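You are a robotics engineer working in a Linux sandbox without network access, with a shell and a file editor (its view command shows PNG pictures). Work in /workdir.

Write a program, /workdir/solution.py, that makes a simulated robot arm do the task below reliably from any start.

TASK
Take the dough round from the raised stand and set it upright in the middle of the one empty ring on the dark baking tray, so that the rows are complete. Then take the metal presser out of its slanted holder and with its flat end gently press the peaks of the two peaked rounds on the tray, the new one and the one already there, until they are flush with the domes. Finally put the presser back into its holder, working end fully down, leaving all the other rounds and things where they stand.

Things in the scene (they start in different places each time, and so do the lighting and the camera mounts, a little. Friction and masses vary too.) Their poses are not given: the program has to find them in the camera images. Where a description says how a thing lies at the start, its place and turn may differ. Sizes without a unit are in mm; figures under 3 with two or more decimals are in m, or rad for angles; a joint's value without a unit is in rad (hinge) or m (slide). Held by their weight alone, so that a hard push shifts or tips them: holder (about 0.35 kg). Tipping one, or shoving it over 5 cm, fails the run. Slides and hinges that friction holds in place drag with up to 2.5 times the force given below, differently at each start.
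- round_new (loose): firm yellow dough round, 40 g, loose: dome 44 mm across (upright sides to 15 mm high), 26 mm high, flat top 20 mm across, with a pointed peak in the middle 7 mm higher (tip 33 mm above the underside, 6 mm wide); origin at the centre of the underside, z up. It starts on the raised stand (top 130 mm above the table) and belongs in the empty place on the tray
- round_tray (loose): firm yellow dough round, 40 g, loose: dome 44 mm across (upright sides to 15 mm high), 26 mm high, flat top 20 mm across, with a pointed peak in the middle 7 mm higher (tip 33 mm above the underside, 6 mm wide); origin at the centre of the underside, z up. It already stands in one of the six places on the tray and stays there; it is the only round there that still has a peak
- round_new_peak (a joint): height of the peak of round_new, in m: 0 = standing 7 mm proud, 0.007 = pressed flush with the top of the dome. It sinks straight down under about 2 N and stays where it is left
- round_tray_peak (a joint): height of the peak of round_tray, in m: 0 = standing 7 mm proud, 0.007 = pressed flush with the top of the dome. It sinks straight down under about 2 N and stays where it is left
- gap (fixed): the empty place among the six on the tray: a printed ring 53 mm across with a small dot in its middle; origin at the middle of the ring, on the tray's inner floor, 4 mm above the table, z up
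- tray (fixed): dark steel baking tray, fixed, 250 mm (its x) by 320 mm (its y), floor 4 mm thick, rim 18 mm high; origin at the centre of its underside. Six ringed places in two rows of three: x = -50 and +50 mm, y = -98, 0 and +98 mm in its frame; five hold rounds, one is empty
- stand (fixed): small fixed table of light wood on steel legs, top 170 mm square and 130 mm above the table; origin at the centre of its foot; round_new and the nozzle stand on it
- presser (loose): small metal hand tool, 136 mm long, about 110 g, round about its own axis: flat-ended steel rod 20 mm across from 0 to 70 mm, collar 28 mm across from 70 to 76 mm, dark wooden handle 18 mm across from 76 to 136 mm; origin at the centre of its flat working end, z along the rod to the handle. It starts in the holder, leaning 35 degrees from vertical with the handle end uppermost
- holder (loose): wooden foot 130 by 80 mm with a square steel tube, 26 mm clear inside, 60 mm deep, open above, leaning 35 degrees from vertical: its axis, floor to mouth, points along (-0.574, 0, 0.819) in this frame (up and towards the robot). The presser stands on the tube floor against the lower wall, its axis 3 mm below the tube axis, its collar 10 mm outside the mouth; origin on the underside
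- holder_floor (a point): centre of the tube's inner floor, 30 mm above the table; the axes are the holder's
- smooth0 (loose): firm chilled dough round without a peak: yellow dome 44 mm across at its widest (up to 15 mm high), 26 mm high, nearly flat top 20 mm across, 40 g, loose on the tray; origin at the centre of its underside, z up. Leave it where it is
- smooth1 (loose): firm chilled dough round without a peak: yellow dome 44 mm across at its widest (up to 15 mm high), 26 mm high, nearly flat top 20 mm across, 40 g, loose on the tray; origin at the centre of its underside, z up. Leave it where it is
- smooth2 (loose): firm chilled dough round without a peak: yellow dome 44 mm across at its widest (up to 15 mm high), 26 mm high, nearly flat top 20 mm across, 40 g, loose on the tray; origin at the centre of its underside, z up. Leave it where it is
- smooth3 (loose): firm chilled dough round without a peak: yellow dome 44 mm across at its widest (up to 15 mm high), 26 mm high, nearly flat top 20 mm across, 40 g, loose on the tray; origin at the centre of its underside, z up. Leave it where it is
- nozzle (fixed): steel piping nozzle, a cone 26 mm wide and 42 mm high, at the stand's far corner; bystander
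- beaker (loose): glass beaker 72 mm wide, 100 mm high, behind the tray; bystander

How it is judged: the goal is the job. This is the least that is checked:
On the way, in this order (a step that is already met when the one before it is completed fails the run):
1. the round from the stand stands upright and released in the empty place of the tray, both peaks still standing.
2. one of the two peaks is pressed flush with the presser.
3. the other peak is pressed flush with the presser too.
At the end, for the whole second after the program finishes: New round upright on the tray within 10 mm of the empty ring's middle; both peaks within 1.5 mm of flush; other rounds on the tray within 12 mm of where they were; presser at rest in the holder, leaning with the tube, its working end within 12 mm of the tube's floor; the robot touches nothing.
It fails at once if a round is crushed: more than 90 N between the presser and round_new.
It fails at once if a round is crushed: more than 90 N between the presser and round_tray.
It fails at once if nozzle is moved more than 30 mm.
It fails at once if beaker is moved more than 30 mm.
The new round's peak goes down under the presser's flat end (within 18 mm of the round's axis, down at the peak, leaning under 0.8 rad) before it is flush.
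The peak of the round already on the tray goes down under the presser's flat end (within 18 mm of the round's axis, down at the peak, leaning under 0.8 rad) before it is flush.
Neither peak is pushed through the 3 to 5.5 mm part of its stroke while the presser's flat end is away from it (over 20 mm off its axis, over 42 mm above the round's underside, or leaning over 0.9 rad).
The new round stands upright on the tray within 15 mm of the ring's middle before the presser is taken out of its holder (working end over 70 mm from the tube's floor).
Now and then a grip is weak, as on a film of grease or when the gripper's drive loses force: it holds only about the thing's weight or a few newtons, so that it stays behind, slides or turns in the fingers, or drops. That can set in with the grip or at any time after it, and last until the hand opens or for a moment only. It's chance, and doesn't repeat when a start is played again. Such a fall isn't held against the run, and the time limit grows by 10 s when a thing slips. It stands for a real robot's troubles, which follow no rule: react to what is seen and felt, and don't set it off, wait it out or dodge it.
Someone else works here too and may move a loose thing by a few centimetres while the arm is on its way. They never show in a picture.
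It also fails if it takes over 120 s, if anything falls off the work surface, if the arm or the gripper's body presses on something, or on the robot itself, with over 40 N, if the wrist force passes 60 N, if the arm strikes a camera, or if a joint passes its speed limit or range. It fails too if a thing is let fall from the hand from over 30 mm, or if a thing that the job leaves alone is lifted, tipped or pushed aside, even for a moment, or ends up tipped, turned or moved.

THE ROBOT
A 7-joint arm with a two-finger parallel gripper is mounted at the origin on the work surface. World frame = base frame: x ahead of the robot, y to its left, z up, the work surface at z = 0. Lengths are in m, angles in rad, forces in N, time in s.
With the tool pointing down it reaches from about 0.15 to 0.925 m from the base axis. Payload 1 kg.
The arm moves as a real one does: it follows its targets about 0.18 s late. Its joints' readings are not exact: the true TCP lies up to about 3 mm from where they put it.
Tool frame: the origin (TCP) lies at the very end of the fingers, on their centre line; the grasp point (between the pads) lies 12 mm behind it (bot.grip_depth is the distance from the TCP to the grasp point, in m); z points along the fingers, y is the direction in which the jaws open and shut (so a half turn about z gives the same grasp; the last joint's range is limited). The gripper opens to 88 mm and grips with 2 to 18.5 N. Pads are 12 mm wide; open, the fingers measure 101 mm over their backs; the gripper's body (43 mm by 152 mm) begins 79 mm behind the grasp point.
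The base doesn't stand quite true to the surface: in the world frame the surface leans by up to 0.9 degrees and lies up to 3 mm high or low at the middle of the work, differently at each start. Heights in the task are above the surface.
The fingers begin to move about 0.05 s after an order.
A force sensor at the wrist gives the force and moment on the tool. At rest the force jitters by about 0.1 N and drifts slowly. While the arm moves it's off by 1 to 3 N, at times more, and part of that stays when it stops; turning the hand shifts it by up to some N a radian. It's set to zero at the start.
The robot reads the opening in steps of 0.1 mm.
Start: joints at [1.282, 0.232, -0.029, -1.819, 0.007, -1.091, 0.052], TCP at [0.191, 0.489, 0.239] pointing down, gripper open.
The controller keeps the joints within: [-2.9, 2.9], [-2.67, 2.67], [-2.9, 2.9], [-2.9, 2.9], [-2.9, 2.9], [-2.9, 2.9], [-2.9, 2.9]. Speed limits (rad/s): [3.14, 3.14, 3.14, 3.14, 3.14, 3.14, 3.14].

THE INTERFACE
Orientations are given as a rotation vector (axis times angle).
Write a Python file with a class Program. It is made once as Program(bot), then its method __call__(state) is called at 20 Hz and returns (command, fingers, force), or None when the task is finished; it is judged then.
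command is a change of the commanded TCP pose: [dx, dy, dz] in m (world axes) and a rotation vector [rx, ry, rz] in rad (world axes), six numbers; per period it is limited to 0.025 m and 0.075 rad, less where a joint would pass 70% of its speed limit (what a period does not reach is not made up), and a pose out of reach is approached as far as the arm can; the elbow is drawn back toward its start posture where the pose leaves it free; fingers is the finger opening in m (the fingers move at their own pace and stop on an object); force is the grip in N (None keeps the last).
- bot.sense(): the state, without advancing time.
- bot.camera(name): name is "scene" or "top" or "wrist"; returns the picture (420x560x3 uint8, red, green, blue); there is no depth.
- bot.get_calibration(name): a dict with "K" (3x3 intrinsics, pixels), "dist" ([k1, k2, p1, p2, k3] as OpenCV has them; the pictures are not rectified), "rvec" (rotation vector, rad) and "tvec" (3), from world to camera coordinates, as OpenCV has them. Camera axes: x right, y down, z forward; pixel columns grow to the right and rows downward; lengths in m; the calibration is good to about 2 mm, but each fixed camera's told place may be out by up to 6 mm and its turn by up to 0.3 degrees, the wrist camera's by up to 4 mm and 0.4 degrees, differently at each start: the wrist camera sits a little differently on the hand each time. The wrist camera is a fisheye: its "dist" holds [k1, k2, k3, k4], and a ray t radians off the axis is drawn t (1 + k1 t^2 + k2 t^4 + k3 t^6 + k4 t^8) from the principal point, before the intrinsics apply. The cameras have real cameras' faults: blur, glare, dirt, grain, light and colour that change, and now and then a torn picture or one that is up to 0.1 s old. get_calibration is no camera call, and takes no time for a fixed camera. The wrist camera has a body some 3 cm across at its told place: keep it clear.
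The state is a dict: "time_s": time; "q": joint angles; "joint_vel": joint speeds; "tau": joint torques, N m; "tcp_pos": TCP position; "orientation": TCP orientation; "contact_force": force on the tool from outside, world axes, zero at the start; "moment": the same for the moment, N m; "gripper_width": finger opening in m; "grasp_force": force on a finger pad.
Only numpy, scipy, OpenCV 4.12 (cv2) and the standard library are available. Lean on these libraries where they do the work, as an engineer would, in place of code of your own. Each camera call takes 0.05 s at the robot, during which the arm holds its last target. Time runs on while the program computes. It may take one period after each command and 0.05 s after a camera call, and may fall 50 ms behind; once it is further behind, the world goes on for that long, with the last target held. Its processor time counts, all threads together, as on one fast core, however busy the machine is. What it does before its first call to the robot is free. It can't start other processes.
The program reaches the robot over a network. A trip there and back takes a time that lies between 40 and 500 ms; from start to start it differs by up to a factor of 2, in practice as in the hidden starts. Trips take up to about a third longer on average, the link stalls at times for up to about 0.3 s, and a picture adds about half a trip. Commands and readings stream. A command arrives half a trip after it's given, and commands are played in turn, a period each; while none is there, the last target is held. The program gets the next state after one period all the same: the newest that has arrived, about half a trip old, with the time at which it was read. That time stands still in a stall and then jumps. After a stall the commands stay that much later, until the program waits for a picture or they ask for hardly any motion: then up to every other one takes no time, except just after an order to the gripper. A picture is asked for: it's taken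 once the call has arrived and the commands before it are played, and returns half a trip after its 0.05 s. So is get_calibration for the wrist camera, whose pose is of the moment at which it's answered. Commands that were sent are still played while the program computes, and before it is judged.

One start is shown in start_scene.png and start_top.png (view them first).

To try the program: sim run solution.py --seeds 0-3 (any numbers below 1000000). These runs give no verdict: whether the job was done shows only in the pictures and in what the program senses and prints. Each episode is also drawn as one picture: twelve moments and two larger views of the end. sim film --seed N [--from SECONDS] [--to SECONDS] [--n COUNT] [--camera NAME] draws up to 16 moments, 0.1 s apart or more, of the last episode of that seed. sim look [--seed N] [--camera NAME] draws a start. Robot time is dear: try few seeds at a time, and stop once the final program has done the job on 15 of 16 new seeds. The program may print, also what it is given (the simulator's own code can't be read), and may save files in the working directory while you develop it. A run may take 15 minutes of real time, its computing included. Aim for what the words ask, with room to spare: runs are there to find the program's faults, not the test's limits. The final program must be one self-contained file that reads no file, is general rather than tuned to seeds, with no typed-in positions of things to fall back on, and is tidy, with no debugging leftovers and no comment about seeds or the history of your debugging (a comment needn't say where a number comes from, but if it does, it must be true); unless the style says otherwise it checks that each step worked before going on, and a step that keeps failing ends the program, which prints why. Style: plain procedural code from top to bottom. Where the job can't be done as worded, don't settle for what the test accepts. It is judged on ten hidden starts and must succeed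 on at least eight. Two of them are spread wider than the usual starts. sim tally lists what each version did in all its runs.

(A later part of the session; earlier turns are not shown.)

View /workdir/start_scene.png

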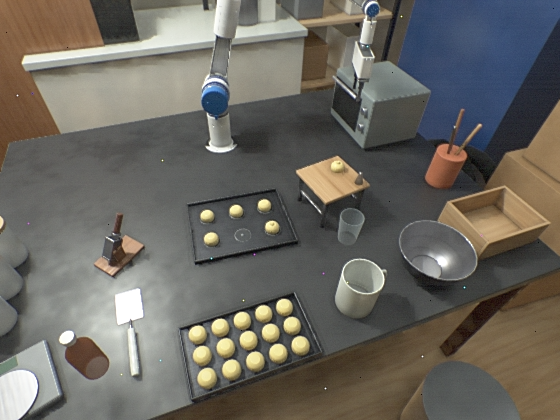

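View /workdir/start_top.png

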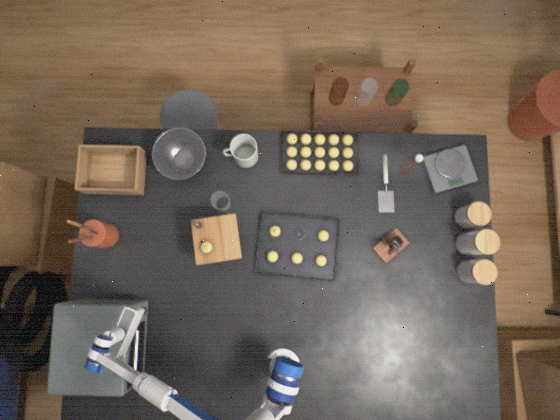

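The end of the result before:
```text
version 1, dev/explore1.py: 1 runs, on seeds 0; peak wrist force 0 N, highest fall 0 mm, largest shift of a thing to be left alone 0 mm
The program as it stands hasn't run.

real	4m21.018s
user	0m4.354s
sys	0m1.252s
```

```bash
cd /workdir; cat > dev/kin.py <<'E'
import pickle,glob,numpy as np
from scipy.spatial.transform import Rotation as Rot
from scipy.optimize import least_squares
np.set_printoptions(precision=4,suppress=True,linewidth=150)
def fk(q,P,sg=(1,1,1,-1,1,-1,1),full=False):
    R=np.eye(3);p=np.zeros(3);J=[]
    L=[P[0],0,P[1],0,P[2],0,P[3]]
    for i in range(7):
        ax=np.array([0,0,1.]) if i%2==0 else np.array([0,1.,0]); ax=ax*sg[i]
        J.append((p.copy(),R@ax))
        R=R@Rot.from_rotvec(ax*q[i]).as_matrix(); p=p+R@np.array([0,0,L[i]])
    R=R@Rot.from_euler('z',P[4]).as_matrix()
    if full: return p,R,np.array([np.r_[np.cross(a,p-o),a] for o,a in J]).T
    return p,R
if __name__=='__main__':
    log,pics=pickle.load(open(glob.glob('data/ex1*')[0],'rb'))
    S=[l[0] for l in log[::8]]
    import itertools
    for s3,s5,s7 in itertools.product((1,-1),repeat=3):
        sg=(1,1,s3,-1,s5,-1,s7)
        def f(P):
            r=[]
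            for s in S:
                p,R=fk(s['q'],P,sg); r+=[p-s['tcp_pos'],0.2*Rot.from_matrix(R.T@Rot.from_rotvec(s['orientation']).as_matrix()).as_rotvec()]
            return np.concatenate(r)
        o=least_squares(f,[0.3,0.4,0.4,0.3,3]); print(sg,o.x,np.abs(o.fun).max())
E
python3 dev/kin.py
cat > dev/coarse.py <<'E'
import cv2,numpy as np,pickle,glob,time
log,pics=pickle.load(open(glob.glob('data/ex1*')[0],'rb'))
cal=pics[0][2]
RES=0.004
xs=np.arange(0.1,0.85,RES); ys=np.arange(-0.7,0.7,RES)
def rect(im,z):
    X,Y=np.meshgrid(xs,ys); P=np.stack([X,Y,np.full_like(X,z)],-1).reshape(-1,3)
    uv=cv2.projectPoints(P,cal['rvec'],cal['tvec'],cal['K'],cal['dist'])[0].reshape(len(ys),len(xs),2).astype(np.float32)
    return cv2.remap(im,uv[...,0],uv[...,1],cv2.INTER_LINEAR,borderMode=cv2.BORDER_REPLICATE)
fs=sorted(glob.glob('data/look/top_*'))
for k in range(2):
    a=[cv2.rotate(rect(cv2.imread(f),0.02),cv2.ROTATE_90_COUNTERCLOCKWISE)[:,::-1] for f in fs[30*k:30*k+30]]
    cv2.imwrite(f'/tmp/r{k}.png',np.vstack([np.hstack(a[i:i+5]) for i in range(0,30,5)]))
E
python3 dev/coarse.py
```

View /tmp/r0.png

View /tmp/r1.png

```text
(1, 1, 1, -1, 1, -1, 1) [0.2678 0.3814 0.4678 0.1805 3.1416] 0.03856450387387486
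(1, 1, 1, -1, 1, -1, -1) [0.2678 0.3814 0.4678 0.1805 2.9298] 0.231148882944631
(1, 1, 1, -1, -1, -1, 1) [0.2088 0.4871 0.4464 0.2384 3.2187] 0.0751317162848179
(1, 1, 1, -1, -1, -1, -1) [0.2088 0.4871 0.4464 0.2384 3.0077] 0.15314259766617258
(1, 1, -1, -1, 1, -1, 1) [-1.6587  0.8067  0.3297 -1.2599  3.6203] 0.45753427603085395
(1, 1, -1, -1, 1, -1, -1) [-1.6587  0.8067  0.3297 -1.2599  3.4087] 0.45753427603085395
(1, 1, -1, -1, -1, -1, 1) [-0.3931  1.5152  0.1608  0.805   3.698 ] 0.256418903415224
(1, 1, -1, -1, -1, -1, -1) [-0.3931  1.5152  0.1608  0.805   3.4864] 0.256418903415224
```

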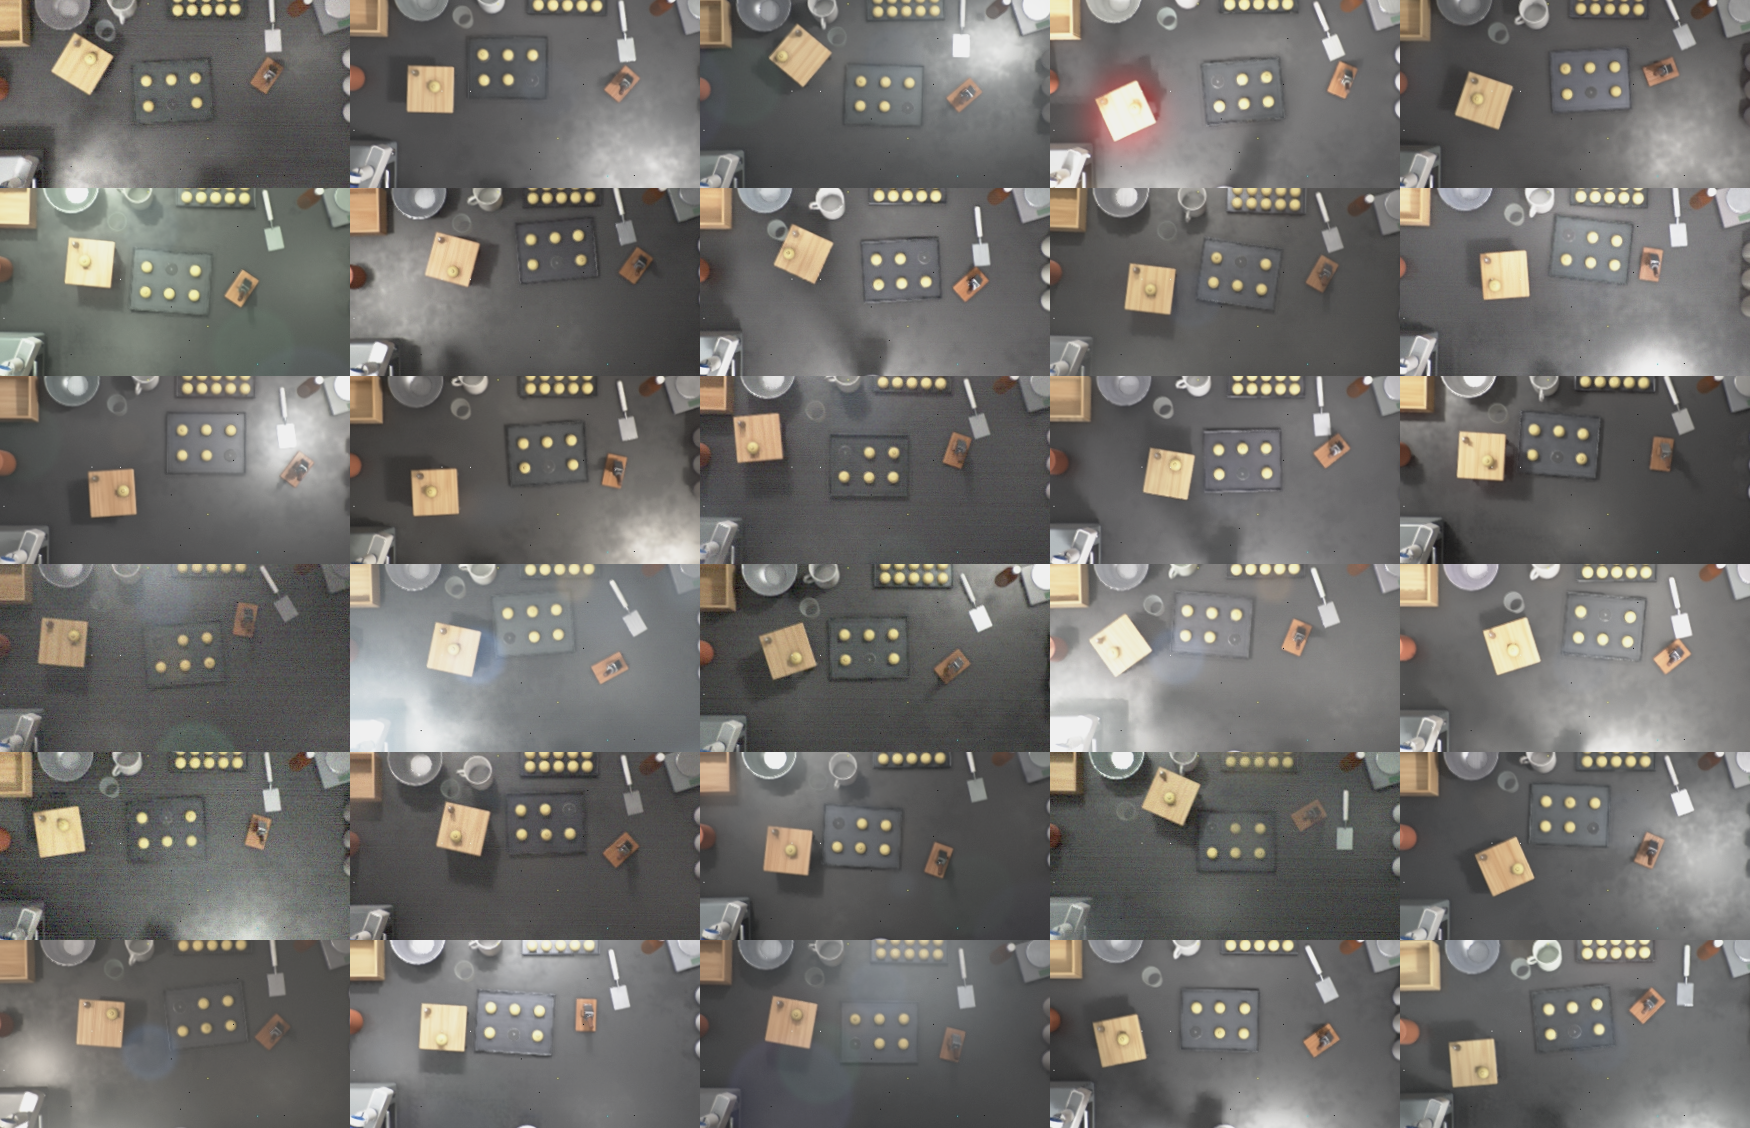

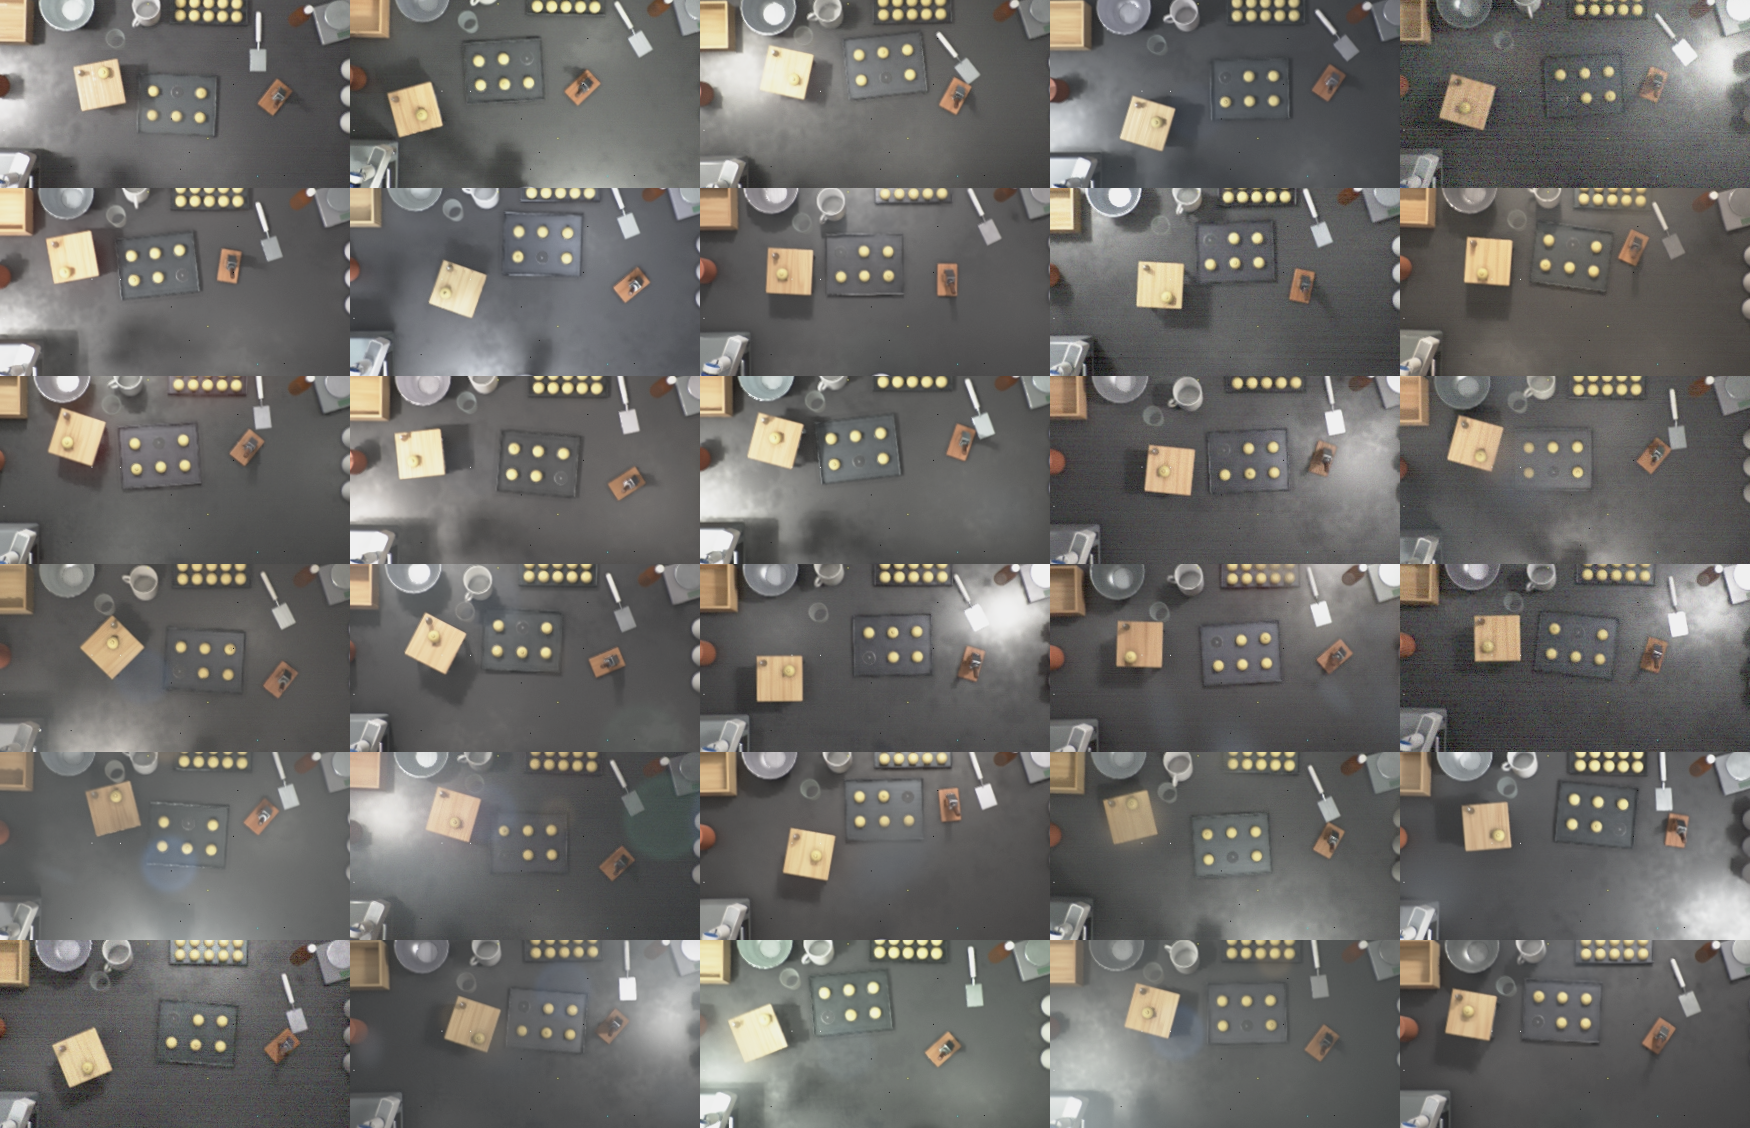

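```bash
cd /workdir; cat > dev/base.py <<'E'
import cv2
import numpy as np
from scipy.spatial.transform import Rotation as Rot
cv2.setNumThreads(1)
CELL=0.004
PLACES=np.array([[x,y] for x in(-0.05,0.05) for y in(-0.098,0,0.098)])
def rot_z(a): return Rot.from_euler('z',a).as_matrix()
def plan_view(image,cal,z):
    xs,ys=np.arange(0.1,0.9,CELL),np.arange(-0.7,0.7,CELL)
    grid=np.stack(np.meshgrid(xs,ys,[z],indexing='ij'),-1)[:,:,0]
    uv=cv2.projectPoints(grid[::1].reshape(-1,3),cal['rvec'],cal['tvec'],cal['K'],cal['dist'])[0].reshape(len(xs),len(ys),2).astype(np.float32)
    return cv2.remap(cv2.medianBlur(image,3).astype(np.float32),uv,None,cv2.INTER_LINEAR,borderMode=cv2.BORDER_REPLICATE),grid
def rough_rectangle(feature,grid,length,width):
    """Best place of a rectangle that stands out on all four sides."""
    h,w=feature.shape; side=int(np.hypot(h,w)); a,b=length/2/CELL,width/2/CELL
    best=(-np.inf,None,None)
    for deg in range(0,90 if length==width else 180,5):
        M=cv2.getRotationMatrix2D((w/2,h/2),deg,1); M[:,2]+=(side-w)/2,(side-h)/2
        f=cv2.warpAffine(feature,M,(side,side),borderMode=cv2.BORDER_REPLICATE)
        sides=[]
        for axis,half,size in((0,a,(int(2*b)-2|1,3)),(1,b,(3,int(2*a)-2|1))):
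            strip=cv2.blur(f,size)
            for s in(1,-1):
                sides.append(np.roll(strip,s*round(half-2),axis)-np.roll(strip,s*round(half+2),axis))
        score=cv2.warpAffine(np.min(sides,0)+0.25*np.mean(sides,0),M,(w,h),flags=cv2.WARP_INVERSE_MAP|cv2.INTER_LINEAR)
        i=np.unravel_index(score.argmax(),score.shape)
        if score[i]>best[0]: best=(score[i],grid[i][:2],-np.radians(deg))
    return best
def rough_tray(plan,grid):
    yellow=plan[...,0]+plan[...,1]-1.5*plan[...,2]
    blob=cv2.GaussianBlur(yellow,(0,0),2.5)
    ring=np.zeros((21,21),np.uint8); cv2.circle(ring,(10,10),10,1)
    blob=blob-cv2.dilate(blob,ring)
    peak=(blob==cv2.dilate(blob,np.ones((9,9))))&(blob>6)
    order=np.argsort(-blob[peak])[:25]; pts=grid[peak][order,:2]
    best=(np.inf,None,None,None)
    for p in pts:
        for q in pts:
            d=q-p
            if abs(np.linalg.norm(d)-0.098)>0.015: continue
            yaw=np.arctan2(d[1],d[0])-np.pi/2; pl=PLACES@rot_z(yaw)[:2,:2].T
            for k in(0,1,3,4):
                c=p-pl[k]; dist=np.linalg.norm((c+pl)[:,None]-pts,axis=2); near=dist.min(1)
                gap=near.argmax(); cost=np.sort(near)[:5].mean()
                if near[gap]>0.03 and np.sort(near)[4]<0.025 and cost<best[0]:
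                    keep=np.arange(6)!=gap; m=pts[dist.argmin(1)][keep]
                    A=PLACES[keep]-PLACES[keep].mean(0); B=m-m.mean(0)
                    y2=np.arctan2((A[:,0]*B[:,1]-A[:,1]*B[:,0]).sum(),(A*B).sum())
                    best=(cost,m.mean(0)-rot_z(y2)[:2,:2]@PLACES[keep].mean(0),y2,gap)
    return best
def survey(image,cal):
    plan,grid=plan_view(image,cal,0.018)
    tray=rough_tray(plan,grid)
    holder=rough_rectangle(plan[...,0]-plan[...,1]*0.7-plan[...,2]*0.3,grid,0.13,0.08)
    plan,grid=plan_view(image,cal,0.13)
    stand=rough_rectangle(plan[...,0]+plan[...,1]-plan[...,2],grid,0.17,0.17)
    return tray,holder,stand
E
cat > dev/t_coarse.py <<'E'
import sys,pickle,glob,time; sys.path.insert(0,'dev')
from base import *
cal=pickle.load(open(glob.glob('data/ex1*')[0],'rb'))[1][0][2]
out=[]
for f in sorted(glob.glob('data/look/top_*')):
    b=cv2.imread(f); t=time.process_time(); tray,holder,stand=survey(b[:,:,::-1].copy(),cal); t=time.process_time()-t
    print(f[-7:],'%.2f'%t,np.round(tray[0],4),np.round(tray[1],2) if tray[1] is not None else None,round(holder[0]),holder[1].round(2),round(np.degrees(holder[2])),round(stand[0]),stand[1].round(2))
    def pr(P): return cv2.projectPoints(np.array(P,float),cal['rvec'],cal['tvec'],cal['K'],cal['dist'])[0].reshape(-1,2).round().astype(int)
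    for r,L,W,z in((holder,.13,.08,.018),(stand,.17,.17,.13)):
        cv2.polylines(b,[pr([np.r_[r[1],z]+rot_z(r[2])@[i*L/2,j*W/2,0] for i,j in((1,1),(1,-1),(-1,-1),(-1,1))])],True,(0,255,0))
    if tray[1] is not None:
        for k,p in enumerate(pr([np.r_[tray[1],.018]+rot_z(tray[2])@np.r_[q,0] for q in PLACES])): cv2.circle(b,tuple(map(int,p)),7,(0,0,255) if k==tray[3] else (255,0,0))
    out.append(b[160:310,140:440])
cv2.imwrite('/tmp/r0.png',np.vstack([np.hstack(out[i:i+6]) for i in range(0,60,6)]))
E
python3 dev/t_coarse.py
```

View /tmp/r0.png

```text
100.png 0.28 0.0019 [0.48 0.01] 36 [ 0.55 -0.37] -35 196 [0.58 0.34]
101.png 0.26 0.0025 [0.58 0.06] 43 [ 0.52 -0.39] -40 167 [0.49 0.35]
102.png 0.25 0.0025 [ 0.47 -0.04] 40 [ 0.47 -0.36] -50 170 [0.61 0.28]
103.png 0.36 0.0027 [ 0.48 -0.07] 35 [ 0.53 -0.48] -25 60 [0.4  0.37]
104.png 0.35 0.0031 [ 0.53 -0.07] 39 [ 0.56 -0.35] -70 175 [0.44 0.34]
105.png 0.35 0.0022 [0.48 0.02] 43 [ 0.45 -0.27] -35 121 [0.54 0.32]
106.png 0.35 0.0013 [ 0.6  -0.12] 33 [ 0.54 -0.45] -40 137 [0.55 0.27]
107.png 0.36 0.0023 [ 0.52 -0.11] 54 [ 0.46 -0.39] -50 168 [0.57 0.26]
108.png 0.35 0.0018 [ 0.51 -0.06] 25 [ 0.5  -0.39] -30 167 [0.44 0.28]
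109.png 0.39 0.0021 [ 0.6  -0.07] 39 [ 0.54 -0.31] -10 172 [0.5  0.26]
110.png 0.36 0.0013 [ 0.58 -0.13] 22 [ 0.48 -0.49] -40 160 [0.38 0.23]
111.png 0.34 0.0028 [ 0.54 -0.1 ] 35 [ 0.47 -0.36] -15 176 [0.38 0.33]
112.png 0.34 0.0028 [0.5  0.02] 34 [ 0.55 -0.33] -20 180 [0.59 0.44]
113.png 0.36 0.0026 [ 0.51 -0.07] 47 [ 0.55 -0.43] -50 184 [0.46 0.21]
114.png 0.37 0.0013 [0.58 0.07] 27 [ 0.54 -0.35] -10 170 [0.52 0.35]
115.png 0.35 0.0025 [ 0.5  -0.04] 27 [ 0.62 -0.28] -10 125 [0.53 0.42]
116.png 0.30 0.0008 [ 0.61 -0.03] 43 [ 0.44 -0.34] -60 114 [0.5  0.26]
117.png 0.36 0.0021 [0.52 0.02] 34 [ 0.44 -0.31] -50 147 [0.5  0.32]
118.png 0.36 0.0011 [0.61 0.05] 49 [ 0.56 -0.29] -25 84 [0.52 0.39]
119.png 0.37 0.0022 [ 0.6  -0.12] 45 [ 0.48 -0.39] -55 161 [0.51 0.23]
120.png 0.30 0.0046 [0.54 0.03] 39 [ 0.53 -0.34] -15 197 [0.52 0.43]
121.png 0.36 0.0024 [ 0.57 -0.08] 37 [ 0.46 -0.39] -50 182 [0.53 0.23]
122.png 0.35 0.0041 [0.52 0.05] 29 [ 0.42 -0.26] -20 130 [0.45 0.32]
123.png 0.36 0.0033 [ 0.5  -0.04] 19 [ 0.6  -0.34] -60 173 [0.66 0.2 ]
124.png 0.36 0.0009 [0.6  0.02] 36 [ 0.46 -0.3 ] -25 178 [0.39 0.26]
125.png 0.35 0.0009 [ 0.55 -0.12] 21 [ 0.48 -0.4 ] -45 133 [0.51 0.28]
126.png 0.37 0.0031 [0.52 0.04] 50 [ 0.55 -0.25] -5 160 [0.49 0.3 ]
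127.png 0.36 0.002 [ 0.49 -0.02] 17 [ 0.43 -0.31] -15 149 [0.51 0.31]
128.png 0.36 0.0024 [0.53 0.02] 52 [ 0.45 -0.39] -55 170 [0.44 0.39]
129.png 0.37 0.0021 [0.53 0.  ] 52 [ 0.59 -0.29] -45 172 [0.36 0.38]
130.png 0.36 0.0038 [ 0.43 -0.01] 39 [ 0.46 -0.4 ] -40 145 [0.5  0.28]
131.png 0.38 0.0017 [0.56 0.08] 53 [ 0.5  -0.23] -45 204 [0.41 0.41]
132.png 0.36 0.0014 [ 0.59 -0.04] 47 [ 0.46 -0.32] -30 57 [0.55 0.33]
133.png 0.36 0.0017 [ 0.49 -0.1 ] 34 [ 0.52 -0.42] -35 178 [0.36 0.29]
134.png 0.37 0.0027 [ 0.51 -0.04] 27 [ 0.51 -0.32] -20 147 [0.44 0.4 ]
135.png 0.36 0.0019 [0.54 0.07] 49 [ 0.54 -0.22] -10 156 [0.56 0.38]
136.png 0.37 0.0049 [ 0.62 -0.07] 48 [ 0.46 -0.43] -50 158 [0.44 0.25]
137.png 0.37 0.0027 [0.55 0.04] 41 [ 0.48 -0.29] 0 171 [0.51 0.32]
138.png 0.39 0.0039 [ 0.6  -0.04] 37 [ 0.46 -0.31] -10 173 [0.46 0.24]
139.png 0.44 0.0014 [0.58 0.01] 36 [ 0.61 -0.24] -25 190 [0.54 0.32]
140.png 0.40 0.0017 [0.54 0.06] 39 [ 0.56 -0.29] -40 167 [0.59 0.36]
141.png 0.42 0.0024 [ 0.5  -0.05] 39 [ 0.42 -0.41] -55 146 [0.53 0.39]
142.png 0.43 0.0019 [0.56 0.07] 43 [ 0.58 -0.35] -20 144 [0.58 0.37]
143.png 0.43 0.0008 [ 0.51 -0.1 ] 23 [ 0.52 -0.4 ] -20 173 [0.47 0.2 ]
144.png 0.42 0.0004 [0.51 0.09] 41 [ 0.53 -0.32] -40 141 [0.57 0.37]
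145.png 0.44 0.0014 [ 0.46 -0.12] 31 [ 0.39 -0.43] -40 161 [0.51 0.23]
146.png 0.36 0.0015 [0.55 0.01] 42 [ 0.46 -0.33] -70 168 [0.52 0.33]
147.png 0.35 0.0024 [ 0.53 -0.08] 29 [ 0.45 -0.39] -20 174 [0.39 0.36]
148.png 0.34 0.0022 [ 0.5  -0.07] 37 [ 0.48 -0.44] -50 131 [0.52 0.32]
149.png 0.35 0.0022 [ 0.53 -0.01] 34 [ 0.48 -0.32] -15 156 [0.54 0.29]
150.png 0.35 0.002 [ 0.51 -0.05] 36 [ 0.59 -0.35] -40 96 [0.61 0.23]
151.png 0.26 0.0024 [ 0.49 -0.01] 25 [ 0.4  -0.37] -45 88 [0.59 0.26]
152.png 0.25 0.0012 [ 0.63 -0.04] 40 [ 0.64 -0.3 ] -175 192 [0.44 0.24]
153.png 0.26 0.0025 [ 0.48 -0.03] 32 [ 0.5  -0.42] -30 93 [0.58 0.35]
154.png 0.25 0.0019 [ 0.6  -0.09] 31 [ 0.54 -0.41] -10 159 [0.54 0.33]
155.png 0.25 0.0025 [ 0.48 -0.09] 35 [ 0.42 -0.43] -50 165 [0.38 0.34]
156.png 0.30 0.0028 [ 0.53 -0.09] 18 [ 0.5  -0.35] -40 110 [0.5 0.2]
157.png 0.35 0.0023 [0.6 0.1] 46 [ 0.41 -0.28] -50 74 [0.47 0.44]
158.png 0.35 0.0031 [ 0.56 -0.09] 25 [ 0.44 -0.39] -35 135 [0.56 0.27]
159.png 0.32 0.002 [0.57 0.05] 37 [ 0.47 -0.34] -35 178 [0.54 0.38]
```

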